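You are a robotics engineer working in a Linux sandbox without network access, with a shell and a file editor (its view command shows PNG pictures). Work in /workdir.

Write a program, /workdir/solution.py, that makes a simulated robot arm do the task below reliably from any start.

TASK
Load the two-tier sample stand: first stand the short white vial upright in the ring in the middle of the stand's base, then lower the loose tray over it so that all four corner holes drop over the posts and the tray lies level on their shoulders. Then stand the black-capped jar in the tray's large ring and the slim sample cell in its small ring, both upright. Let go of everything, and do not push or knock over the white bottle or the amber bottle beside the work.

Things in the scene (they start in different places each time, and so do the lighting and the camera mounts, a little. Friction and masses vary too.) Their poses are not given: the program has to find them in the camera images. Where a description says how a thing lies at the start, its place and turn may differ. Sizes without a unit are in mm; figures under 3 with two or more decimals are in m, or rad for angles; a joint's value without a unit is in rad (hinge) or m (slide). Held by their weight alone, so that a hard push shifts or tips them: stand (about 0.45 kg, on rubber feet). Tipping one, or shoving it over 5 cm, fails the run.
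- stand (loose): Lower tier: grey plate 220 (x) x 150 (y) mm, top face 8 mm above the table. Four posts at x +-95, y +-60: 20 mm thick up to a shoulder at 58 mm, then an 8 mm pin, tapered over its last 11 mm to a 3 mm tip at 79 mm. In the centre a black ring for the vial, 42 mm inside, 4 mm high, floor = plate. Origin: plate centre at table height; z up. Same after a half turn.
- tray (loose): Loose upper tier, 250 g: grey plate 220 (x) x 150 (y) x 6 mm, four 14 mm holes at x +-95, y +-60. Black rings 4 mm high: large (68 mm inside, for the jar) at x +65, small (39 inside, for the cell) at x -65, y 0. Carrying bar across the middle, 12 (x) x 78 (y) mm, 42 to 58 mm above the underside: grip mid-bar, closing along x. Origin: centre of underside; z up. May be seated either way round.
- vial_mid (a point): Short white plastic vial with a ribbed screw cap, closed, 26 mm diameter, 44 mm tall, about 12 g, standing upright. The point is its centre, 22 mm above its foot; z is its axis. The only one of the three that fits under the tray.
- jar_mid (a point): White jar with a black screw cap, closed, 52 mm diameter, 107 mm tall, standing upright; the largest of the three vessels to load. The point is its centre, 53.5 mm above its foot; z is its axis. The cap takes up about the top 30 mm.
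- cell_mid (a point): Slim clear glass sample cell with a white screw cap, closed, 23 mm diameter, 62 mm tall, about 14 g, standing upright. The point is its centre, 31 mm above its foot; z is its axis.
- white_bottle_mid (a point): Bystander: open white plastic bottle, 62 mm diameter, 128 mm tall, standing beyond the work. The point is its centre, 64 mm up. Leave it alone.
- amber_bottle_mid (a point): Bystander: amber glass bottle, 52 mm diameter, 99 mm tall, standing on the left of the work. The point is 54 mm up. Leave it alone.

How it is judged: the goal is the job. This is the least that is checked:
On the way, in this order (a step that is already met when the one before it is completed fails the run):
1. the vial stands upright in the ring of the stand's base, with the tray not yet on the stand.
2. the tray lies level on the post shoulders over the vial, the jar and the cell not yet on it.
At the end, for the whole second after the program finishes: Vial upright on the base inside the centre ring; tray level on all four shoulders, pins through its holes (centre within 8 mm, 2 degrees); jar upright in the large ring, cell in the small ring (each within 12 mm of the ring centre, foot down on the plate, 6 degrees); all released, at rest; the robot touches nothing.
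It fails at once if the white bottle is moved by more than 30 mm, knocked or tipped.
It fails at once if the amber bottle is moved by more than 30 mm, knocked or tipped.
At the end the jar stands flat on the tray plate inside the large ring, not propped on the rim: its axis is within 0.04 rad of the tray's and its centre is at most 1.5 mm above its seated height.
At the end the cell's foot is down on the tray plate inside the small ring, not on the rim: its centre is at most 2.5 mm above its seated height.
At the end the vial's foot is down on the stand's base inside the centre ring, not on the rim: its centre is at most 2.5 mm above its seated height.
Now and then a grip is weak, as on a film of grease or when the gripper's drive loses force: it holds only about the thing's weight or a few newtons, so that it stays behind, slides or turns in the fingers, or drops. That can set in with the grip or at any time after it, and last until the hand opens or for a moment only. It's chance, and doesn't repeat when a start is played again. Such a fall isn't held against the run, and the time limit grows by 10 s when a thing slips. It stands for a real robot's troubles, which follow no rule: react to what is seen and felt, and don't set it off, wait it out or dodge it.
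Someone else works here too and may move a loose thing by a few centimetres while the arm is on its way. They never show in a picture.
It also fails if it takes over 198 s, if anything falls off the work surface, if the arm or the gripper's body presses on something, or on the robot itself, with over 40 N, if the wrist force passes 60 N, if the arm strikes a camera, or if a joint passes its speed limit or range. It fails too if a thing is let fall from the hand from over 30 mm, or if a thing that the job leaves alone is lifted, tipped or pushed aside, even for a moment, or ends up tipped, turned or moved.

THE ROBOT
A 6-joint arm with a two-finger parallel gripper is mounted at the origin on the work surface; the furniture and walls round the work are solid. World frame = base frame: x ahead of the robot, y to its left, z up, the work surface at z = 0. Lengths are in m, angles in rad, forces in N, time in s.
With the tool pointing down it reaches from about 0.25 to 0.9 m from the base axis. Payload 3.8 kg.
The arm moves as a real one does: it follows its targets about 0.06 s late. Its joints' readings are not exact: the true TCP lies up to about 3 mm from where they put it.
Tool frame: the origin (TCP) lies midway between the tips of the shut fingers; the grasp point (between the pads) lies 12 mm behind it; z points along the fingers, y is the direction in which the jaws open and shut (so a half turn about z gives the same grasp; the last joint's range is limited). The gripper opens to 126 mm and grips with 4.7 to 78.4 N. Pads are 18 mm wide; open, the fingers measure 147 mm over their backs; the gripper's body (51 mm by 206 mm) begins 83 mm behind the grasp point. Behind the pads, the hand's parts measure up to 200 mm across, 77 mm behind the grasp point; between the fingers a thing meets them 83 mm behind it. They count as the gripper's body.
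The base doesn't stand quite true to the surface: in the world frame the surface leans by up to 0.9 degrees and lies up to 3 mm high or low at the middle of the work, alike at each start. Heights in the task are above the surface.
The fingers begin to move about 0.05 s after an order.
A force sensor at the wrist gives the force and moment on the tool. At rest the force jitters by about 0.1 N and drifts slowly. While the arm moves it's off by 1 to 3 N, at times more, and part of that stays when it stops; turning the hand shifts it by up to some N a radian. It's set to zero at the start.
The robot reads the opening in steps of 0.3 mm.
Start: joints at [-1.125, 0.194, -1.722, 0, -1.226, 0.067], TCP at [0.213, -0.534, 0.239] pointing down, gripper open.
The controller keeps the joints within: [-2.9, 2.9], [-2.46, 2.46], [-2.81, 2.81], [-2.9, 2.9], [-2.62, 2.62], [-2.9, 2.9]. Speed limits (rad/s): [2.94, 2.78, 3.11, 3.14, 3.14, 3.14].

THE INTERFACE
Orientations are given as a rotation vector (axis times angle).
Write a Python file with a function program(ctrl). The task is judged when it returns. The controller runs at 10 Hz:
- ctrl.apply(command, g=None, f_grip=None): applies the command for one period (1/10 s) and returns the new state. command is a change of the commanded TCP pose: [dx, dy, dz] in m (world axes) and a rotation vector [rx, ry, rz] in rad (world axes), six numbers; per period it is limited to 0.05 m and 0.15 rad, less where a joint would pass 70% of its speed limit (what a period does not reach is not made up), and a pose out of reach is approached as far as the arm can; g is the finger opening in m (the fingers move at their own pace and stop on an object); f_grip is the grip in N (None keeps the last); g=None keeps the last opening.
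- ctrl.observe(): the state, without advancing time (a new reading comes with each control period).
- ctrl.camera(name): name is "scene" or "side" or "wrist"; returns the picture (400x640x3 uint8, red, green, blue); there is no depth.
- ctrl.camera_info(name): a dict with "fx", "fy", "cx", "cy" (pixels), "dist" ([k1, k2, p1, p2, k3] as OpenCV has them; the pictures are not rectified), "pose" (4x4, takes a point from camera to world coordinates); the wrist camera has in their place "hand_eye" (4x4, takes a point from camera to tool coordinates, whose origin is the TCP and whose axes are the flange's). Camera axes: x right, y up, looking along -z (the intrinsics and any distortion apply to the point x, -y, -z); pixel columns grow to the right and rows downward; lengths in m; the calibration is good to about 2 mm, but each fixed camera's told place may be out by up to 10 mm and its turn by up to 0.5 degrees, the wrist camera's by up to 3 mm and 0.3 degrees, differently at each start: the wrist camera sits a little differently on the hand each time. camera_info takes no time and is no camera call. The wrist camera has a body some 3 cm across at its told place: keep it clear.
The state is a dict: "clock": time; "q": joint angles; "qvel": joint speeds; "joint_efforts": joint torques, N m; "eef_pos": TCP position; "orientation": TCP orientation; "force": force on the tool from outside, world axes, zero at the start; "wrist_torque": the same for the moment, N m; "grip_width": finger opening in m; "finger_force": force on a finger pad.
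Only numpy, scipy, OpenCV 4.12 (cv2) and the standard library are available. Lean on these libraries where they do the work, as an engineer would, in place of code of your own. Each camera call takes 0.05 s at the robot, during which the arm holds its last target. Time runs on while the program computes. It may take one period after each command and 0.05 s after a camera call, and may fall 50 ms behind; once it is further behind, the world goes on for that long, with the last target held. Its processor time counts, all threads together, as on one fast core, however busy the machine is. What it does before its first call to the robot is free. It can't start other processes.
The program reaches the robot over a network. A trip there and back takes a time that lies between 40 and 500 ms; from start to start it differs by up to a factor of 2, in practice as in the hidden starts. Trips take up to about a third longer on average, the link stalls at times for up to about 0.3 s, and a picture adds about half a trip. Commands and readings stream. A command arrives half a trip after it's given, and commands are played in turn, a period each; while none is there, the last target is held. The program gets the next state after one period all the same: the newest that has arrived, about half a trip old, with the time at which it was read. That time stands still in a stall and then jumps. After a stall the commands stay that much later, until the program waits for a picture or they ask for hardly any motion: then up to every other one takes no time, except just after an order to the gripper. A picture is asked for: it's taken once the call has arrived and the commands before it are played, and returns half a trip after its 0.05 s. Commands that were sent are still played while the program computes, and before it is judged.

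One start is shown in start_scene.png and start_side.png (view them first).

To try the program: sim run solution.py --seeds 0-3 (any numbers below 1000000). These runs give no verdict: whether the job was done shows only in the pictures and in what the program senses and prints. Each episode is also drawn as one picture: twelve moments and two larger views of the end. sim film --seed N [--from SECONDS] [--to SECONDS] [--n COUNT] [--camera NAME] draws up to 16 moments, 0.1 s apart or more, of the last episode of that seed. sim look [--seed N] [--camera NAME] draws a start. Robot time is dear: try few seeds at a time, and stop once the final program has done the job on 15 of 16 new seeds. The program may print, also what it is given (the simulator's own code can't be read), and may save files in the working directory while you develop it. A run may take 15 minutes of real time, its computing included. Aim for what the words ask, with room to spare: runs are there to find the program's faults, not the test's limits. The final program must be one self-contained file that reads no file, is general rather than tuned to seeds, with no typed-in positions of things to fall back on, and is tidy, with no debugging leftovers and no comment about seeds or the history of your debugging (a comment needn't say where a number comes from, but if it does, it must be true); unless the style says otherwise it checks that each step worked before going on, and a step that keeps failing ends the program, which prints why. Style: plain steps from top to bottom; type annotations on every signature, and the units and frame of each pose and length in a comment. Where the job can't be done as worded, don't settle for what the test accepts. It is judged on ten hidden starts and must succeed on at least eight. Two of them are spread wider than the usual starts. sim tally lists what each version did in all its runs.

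```bash
cd /workdir; ls -la; sim --help; nproc; python3 -c "import cv2,scipy,numpy;print(cv2.__version__,scipy.__version__,numpy.__version__)"
```

View /workdir/start_scene.png

View /workdir/start_side.png

```text
total 704
drwxr-xr-x  3 agent agent   4096 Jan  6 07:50 .
drwxr-xr-x 23 root  root    4096 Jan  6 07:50 ..
drwxr-xr-x  2 agent agent   4096 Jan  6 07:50 pics
-rw-r--r--  1 agent agent 327578 Jan  1  1970 start_scene.png
-rw-r--r--  1 agent agent 378772 Jan  1  1970 start_side.png
usage: sim [-h] {run,look,film,tally} ...

positional arguments:
  {run,look,film,tally}

options:
  -h, --help            show this help message and exit
4
4.12.0 1.16.1 2.3.5
```

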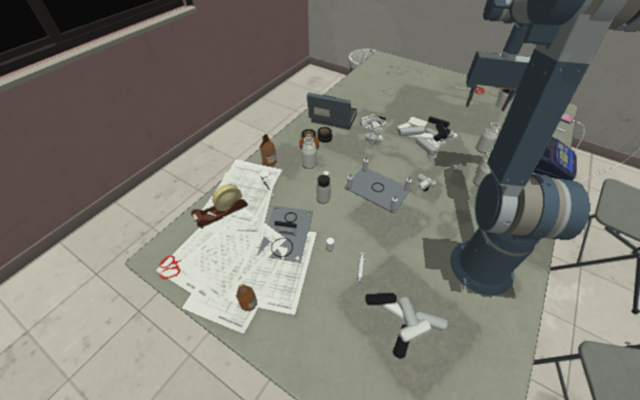

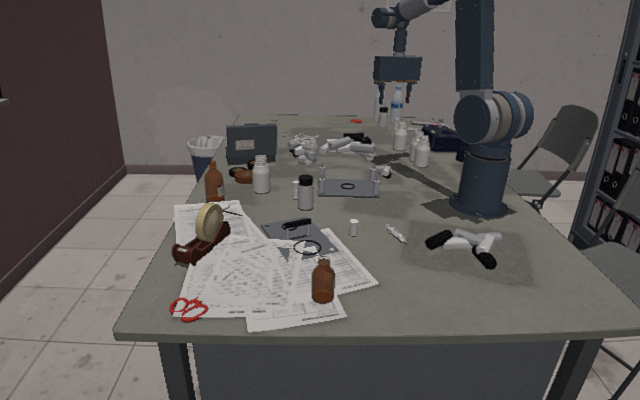

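```bash
cd /workdir; for c in run look film tally; do sim $c --help; done; ls -la pics; sim look --seed 0; sim look --seed 1 --camera wrist; ls -la pics
```

```text
usage: sim run [-h] [--seeds SEEDS] [--film] program

positional arguments:
  program

options:
  -h, --help     show this help message and exit
  --seeds SEEDS
  --film
usage: sim look [-h] [--seed SEED] [--camera CAMERA]

options:
  -h, --help       show this help message and exit
  --seed SEED
  --camera CAMERA
usage: sim film [-h] [--seed SEED] [--from START] [--to STOP] [--n N]
                [--camera CAMERA]

options:
  -h, --help       show this help message and exit
  --seed SEED
  --from START
  --to STOP
  --n N
  --camera CAMERA
usage: sim tally [-h] [program]

positional arguments:
  program

options:
  -h, --help  show this help message and exit
total 8
drwxr-xr-x 2 agent agent 4096 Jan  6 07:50 .
drwxr-xr-x 3 agent agent 4096 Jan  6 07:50 ..
picture: /workdir/pics/look_1.png
picture: /workdir/pics/look_2.png
total 704
drwxr-xr-x 2 agent agent   4096 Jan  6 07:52 .
drwxr-xr-x 3 agent agent   4096 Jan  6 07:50 ..
-rw-r--r-- 1 agent agent 319958 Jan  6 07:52 look_1.png
-rw-r--r-- 1 agent agent 385974 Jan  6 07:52 look_2.png
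```

View /workdir/pics/look_1.png

View /workdir/pics/look_2.png

```bash
cd /workdir; time (for s in 1 2 3 4 5 6 7 8 9 10 11 12; do sim look --seed $s --camera scene; done)
```

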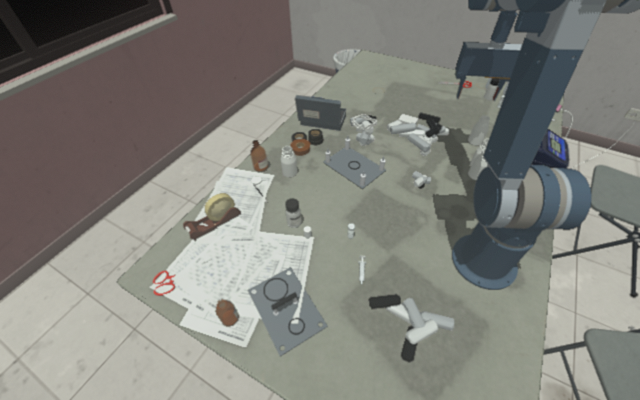

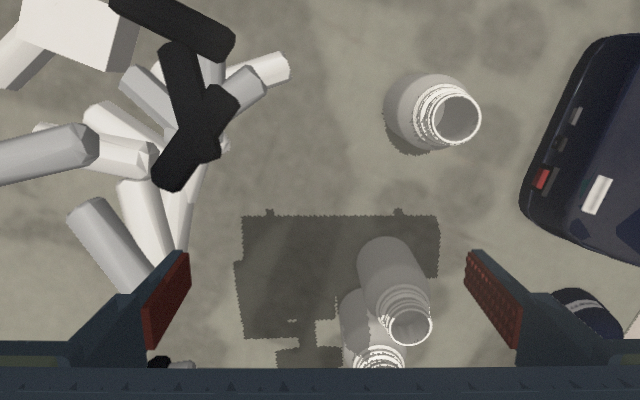

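```text
picture: /workdir/pics/look_3.png
picture: /workdir/pics/look_4.png
picture: /workdir/pics/look_5.png
picture: /workdir/pics/look_6.png
picture: /workdir/pics/look_7.png
picture: /workdir/pics/look_8.png
picture: /workdir/pics/look_9.png
picture: /workdir/pics/look_10.png
picture: /workdir/pics/look_11.png
picture: /workdir/pics/look_12.png
picture: /workdir/pics/look_13.png
picture: /workdir/pics/look_14.png

real	0m35.229s
user	0m0.451s
sys	0m0.069s
```

```bash
cd /workdir; mkdir -p dev; python3 -c "
import cv2,numpy as np
ims=[cv2.imread(f'pics/look_{i}.png')[60:400,110:530] for i in range(3,15)]
ims=[cv2.resize(i,None,fx=1.2,fy=1.2) for i in ims]
cv2.imwrite('dev/t.png',np.vstack([np.hstack(ims[i:i+4]) for i in (0,4,8)]))"
```

View /workdir/dev/t.png

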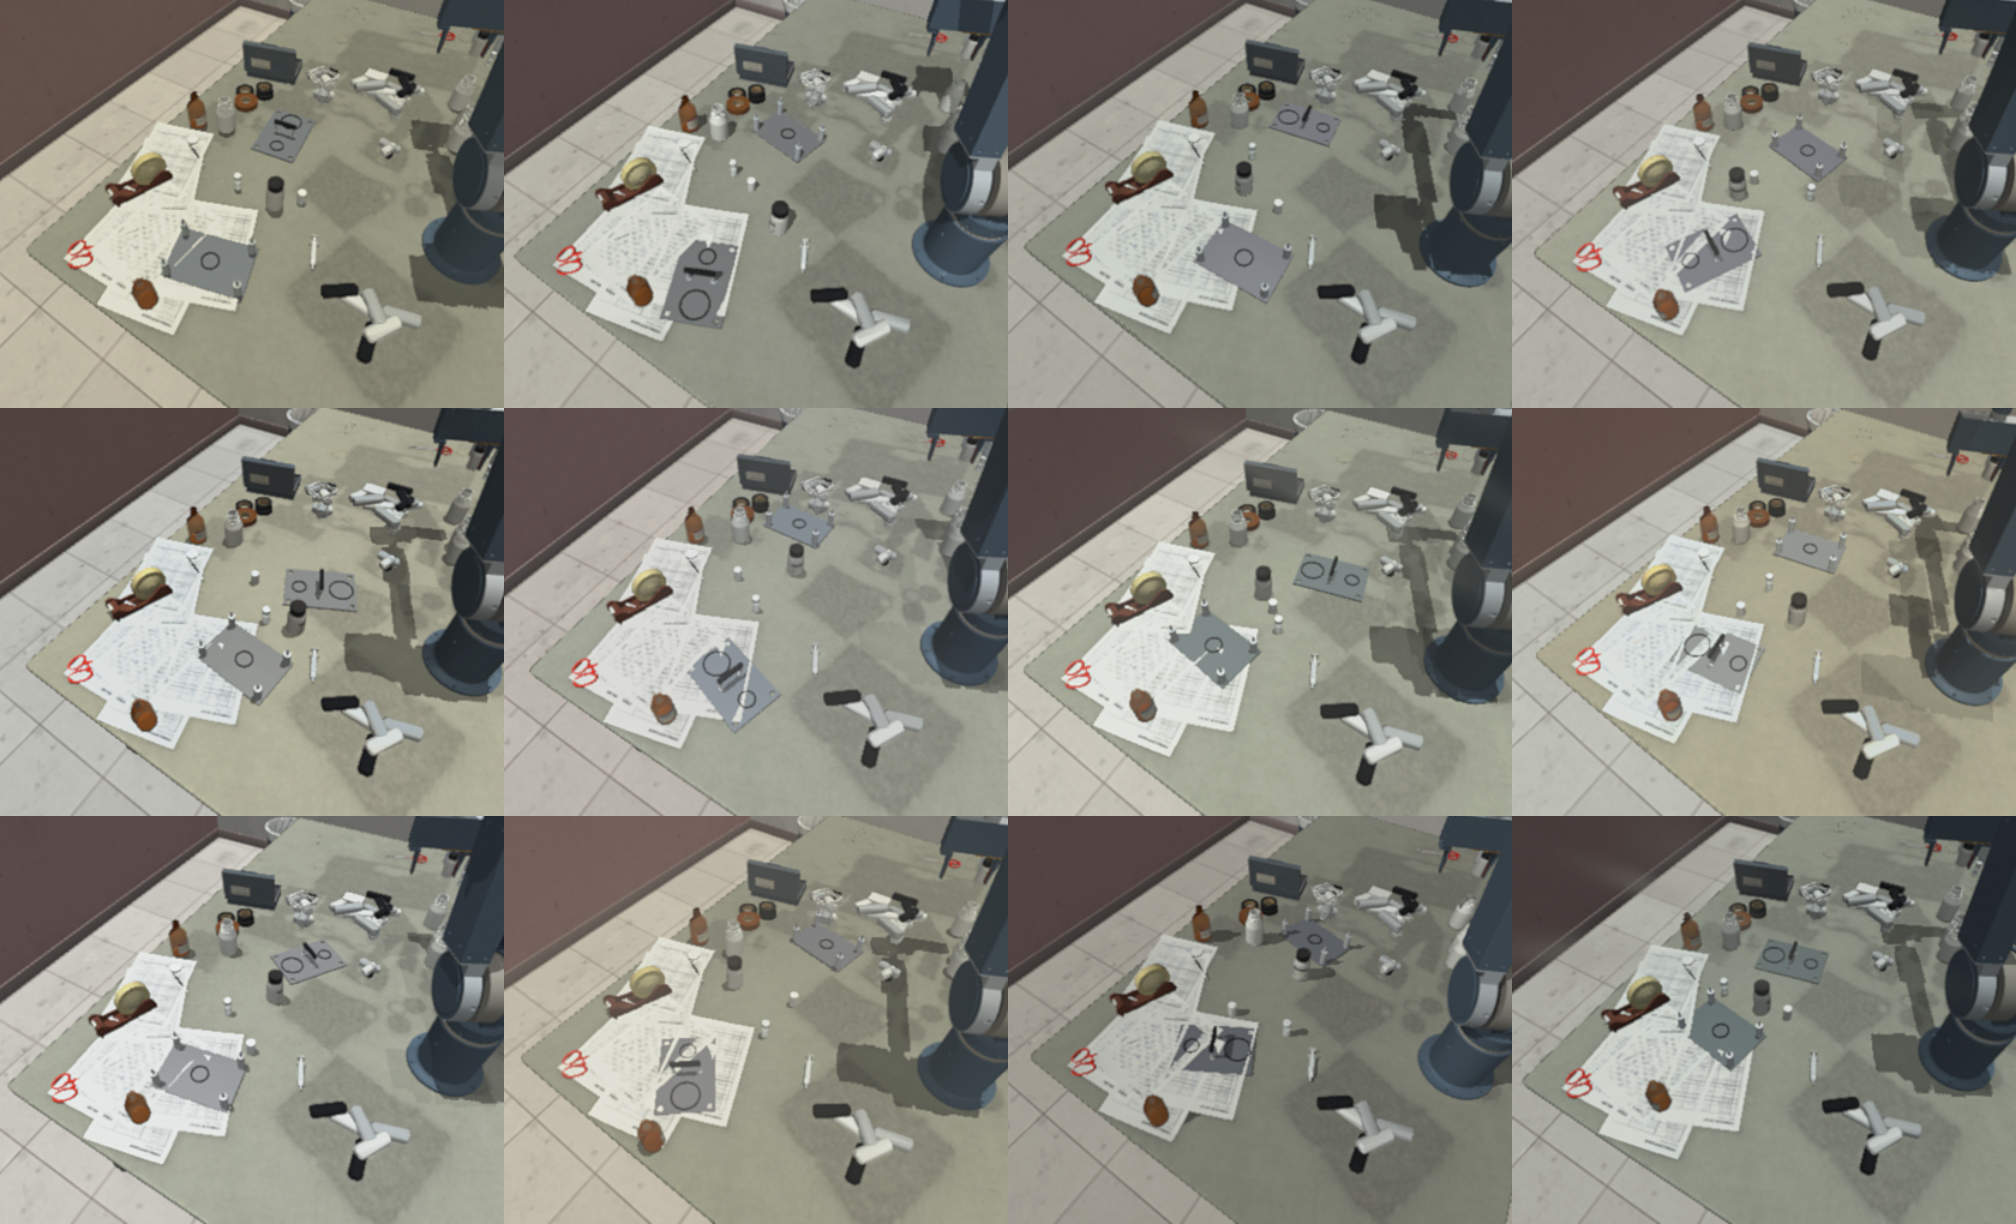

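```bash
cd /workdir; cat > dev/probe.py <<'E'
import numpy as np, pickle, cv2, os, time
from scipy.spatial.transform import Rotation as Rot
def program(ctrl):
    s=ctrl.observe(); print(s)
    for n in ("scene","side","wrist"): print(n, ctrl.camera_info(n))
    p=np.array(s['eef_pos']); R=Rot.from_rotvec(s['orientation']); print(R.as_matrix())
    rec=[]
    def snap(n):
        im=ctrl.camera(n); st=ctrl.observe(); rec.append((n,im,st,ctrl.camera_info(n))); print('snap',n,st['clock'],st['eef_pos'],st['q'],st['force'])
    snap('scene');snap('side');snap('wrist')
    def move(pt,Rt,v=0.3):
        nonlocal p,R
        d=pt-p; w=(Rt*R.inv()).as_rotvec()
        n=int(max(np.linalg.norm(d)/v*10*1.5,np.linalg.norm(w)/0.1*1.5,3))
        u=np.linspace(0,1,n+1); u=3*u**2-2*u**3
        for a in np.diff(u): s=ctrl.apply(np.r_[d*a,w*a])
        p,R=pt,Rt
        for i in range(8):
            s=ctrl.apply(np.zeros(6)); print('  ',round(s['clock'],3),np.round((np.array(s['eef_pos'])-p)*1000,2),np.round(s['force'],2))
    move(p+[0,0,.15],R)
    R0=R
    for x,y in ((.45,-.2),(.45,.05),(.45,.3)):
        move(np.array([x,y,.39]),Rot.from_rotvec([0,0,1.19])*R0)
        snap('wrist')
    snap('scene');snap('side')
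    pickle.dump(rec,open('dev/probe.pkl','wb'))
E
time sim run dev/probe.py --seeds 0
```

```text
seed 0: ran (11.24 s)
  peaks (forces smoothed over 0.04 s; joint_speed as a share of its limit): {'wrist_N': 1.94, 'joint_speed': 0.24}
  printed:
    {'clock': 0.0, 'q': array([-1.12480518e+00,  1.94200780e-01, -1.72326649e+00,  8.06900983e-05,
           -1.22570250e+00,  6.71708963e-02]), 'qvel': array([ 0.00146139, -0.00044413,  0.00756933, -0.00140048, -0.00228182,
           -0.00025498]), 'joint_efforts': array([-2.69397574e-01, -5.05686792e+01,  3.43338589e+01, -8.98845509e-01,
            1.22089673e-02,  4.93525706e-03]), 'eef_pos': array([ 0.21243268, -0.53377915,  0.23768724]), 'orientation': array([-2.59922672e+00,  1.76301165e+00,  2.07820394e-03]), 'force': array([0., 0., 0.]), 'wrist_torque': array([-3.41937220e-05, -4.81116592e-04,  2.91032430e-04]), 'finger_force': 0.0, 'grip_width': 0.126308}
    scene {'fx': 311.7321134082452, 'fy': 311.7321134082452, 'cx': 318.7393717062877, 'cy': 200.38706117007933, 'dist': array([-0.02167633,  0.        ,  0.        ,  0.        ,  0.        ]), 'pose': array([[-0.87433186,  0.35844174, -0.32720532,  0.19678082],
           [-0.48479717, -0.67657508,  0.55427237,  0.68082726],
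           [-0.02270462,  0.64324621,  0.76532269,  0.90336696],
           [ 0.        ,  0.        ,  0.        ,  1.        ]])}
    side {'fx': 421.2042761281778, 'fy': 421.2042761281778, 'cx': 310.93506015858424, 'cy': 199.49023935362928, 'dist': array([-0.09594838,  0.        ,  0.        ,  0.        ,  0.        ]), 'pose': array([[-0.99970806, -0.01814467,  0.01595503,  0.59438519],
           [ 0.02202661, -0.41299416,  0.91046727,  1.28877051],
           [-0.0099308 ,  0.91055291,  0.41327325,  0.61458177],
           [ 0.        ,  0.        ,  0.        ,  1.        ]])}
    wrist {'fx': 424.16525517645397, 'fy': 424.16525517645397, 'cx': 312.91767933574, 'cy': 198.11765644125248, 'dist': array([-0.0273272,  0.       ,  0.       ,  0.       ,  0.       ]), 'hand_eye': array([[-1.37163675e-03,  9.59920244e-01,  2.80269948e-01,
             8.37244076e-02],
           [ 9.99998901e-01,  1.47427560e-03, -1.55392147e-04,
            -8.66406272e-03],
           [-5.62359212e-04,  2.80269427e-01, -9.59921211e-01,
            -1.78159446e-01],
           [ 0.00000000e+00,  0.00000000e+00,  0.00000000e+00,
             1.00000000e+00]])}
    [[ 3.69798722e-01 -9.29111689e-01 -6.11785338e-04]
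     [-9.29110549e-01 -3.69799227e-01  1.45559815e-03]
     [-1.57865100e-03  3.01378782e-05 -9.99998753e-01]]
    snap scene 0.15 [ 0.21266687 -0.53424539  0.23817539] [-1.12477733e+00  1.94198922e-01 -1.72226347e+00  6.29537935e-05
     -1.22571485e+00  6.72023987e-02] [ 0.02821688  0.03058699 -0.0413933 ]
    snap side 0.35 [ 0.21266651 -0.53425873  0.23818067] [-1.12479753e+00  1.94202228e-01 -1.72224691e+00  7.97924809e-05
     -1.22570178e+00  6.71978291e-02] [-0.00165516  0.08034551 -0.06112956]
    snap wrist 0.55 [ 0.21265594 -0.53425114  0.23815675] [-1.12480318e+00  1.94225053e-01 -1.72227020e+00  7.05429533e-05
     -1.22569474e+00  6.71971685e-02] [-0.05635971 -0.1060778  -0.09690706]
       1.35 [ 1.54 -3.21  0.12] [-0.32  0.46  0.33]
       1.45 [ 1.16 -2.4   3.89] [-0.23  0.17 -0.52]
       1.55 [ 1.06 -2.19  3.89] [-0.01  0.13 -0.42]
       1.65 [ 0.9  -1.84  3.54] [0.16 0.29 0.29]
       1.75 [ 0.53 -1.11  2.51] [ 0.1   0.33 -0.44]
       1.85 [ 0.33 -0.7   1.98] [ 0.2   0.11 -0.36]
       1.95 [ 0.28 -0.58  1.84] [ 0.26  0.07 -0.18]
       2.05 [ 0.26 -0.51  1.78] [ 0.18  0.03 -0.24]
       4.15 [-2.22  0.24  1.17] [-4.34 -2.31 -0.24]
       4.25 [-0.71  0.84  0.71] [-4.81 -2.46  0.11]
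       4.35 [-0.53  0.79  0.52] [-4.93 -2.21 -0.19]
       4.45 [-0.38  0.71  0.65] [-4.88 -1.97 -0.29]
       4.55 [-0.19  0.64  0.79] [-4.81 -1.95 -0.13]
       4.65 [-0.07  0.62  0.81] [-4.87 -2.05 -0.13]
       4.75 [-0.03  0.6   0.8 ] [-4.99 -2.23  0.  ]
       4.85 [0.   0.59 0.8 ] [-4.96 -2.22 -0.16]
    snap wrist 5.0583 [ 0.45052309 -0.19959607  0.39080469] [-3.38648400e-01 -5.11653365e-02 -1.68043896e+00  8.49726018e-05
     -1.51245536e+00 -3.38522159e-01] [-5.0614037  -2.10382221 -0.23474885]
       6.358 [ 2.61 -2.79  1.24] [-5.07 -1.47 -0.08]
       6.458 [ 1.31 -0.1   1.23] [-5.03 -1.8  -0.21]
       6.558 [ 0.76 -0.22  1.22] [-5.22 -2.52 -0.16]
       6.658 [ 0.42 -0.28  1.23] [-4.64 -2.09  0.  ]
       6.758 [ 0.19 -0.33  1.23] [-4.89 -2.12  0.04]
       6.858 [ 0.07 -0.35  1.19] [-4.88 -2.13  0.38]
       6.958 [ 0.07 -0.35  0.69] [-5.01 -2.09  0.03]
       7.058 [ 0.06 -0.36  0.42] [-4.92 -2.09 -0.04]
    snap wrist 7.2667 [0.44999582 0.0496363  0.39037358] [ 1.95197779e-01 -1.38864805e-01 -1.76154713e+00  9.27704969e-05
     -1.51968356e+00  1.96952631e-01] [-5.06181869 -2.00039666 -0.08319019]
       8.567 [-0.86 -2.79  0.35] [-4.33 -1.42 -0.73]
       8.667 [-0.64 -0.11  0.3 ] [-5.04 -2.75 -0.28]
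       8.767 [-0.35  0.09  0.3 ] [-4.65 -2.18 -0.14]
       8.867 [-0.16  0.23  0.29] [-5.05 -2.19 -0.29]
       8.967 [-0.03  0.35  0.3 ] [-5.07 -2.37  0.08]
       9.067 [0.04 0.4  0.31] [-5.05 -2.31 -0.12]
       9.167 [0.09 0.46 0.3 ] [-4.97 -2.25 -0.08]
       9.267 [0.12 0.48 0.3 ] [-4.88 -2.22 -0.  ]
    snap wrist 9.45 [0.4501565  0.30049563 0.39029934] [ 6.59962191e-01  5.53316513e-02 -1.57472541e+00  8.95339998e-05
     -1.51255356e+00  6.60712504e-01] [-4.97944627 -2.22560793 -0.05673614]
    snap scene 9.6833 [0.45011084 0.30045453 0.39086367] [ 6.59963513e-01  5.42946762e-02 -1.57471814e+00  7.45844833e-05
     -1.51249642e+00  6.60729509e-01] [-4.80812351 -2.37126595  0.11565819]
    snap side 9.8917 [0.45032373 0.29996879 0.39141162] [ 6.59021201e-01  5.32556870e-02 -1.57474481e+00  5.81320734e-05
     -1.51249136e+00  6.60730851e-01] [-5.17648491 -2.30546876 -0.1319723 ]
seed 0 drawn, picture: /workdir/pics/film_1_0.png
1 run

real	0m15.041s
user	0m0.036s
sys	0m0.000s
```

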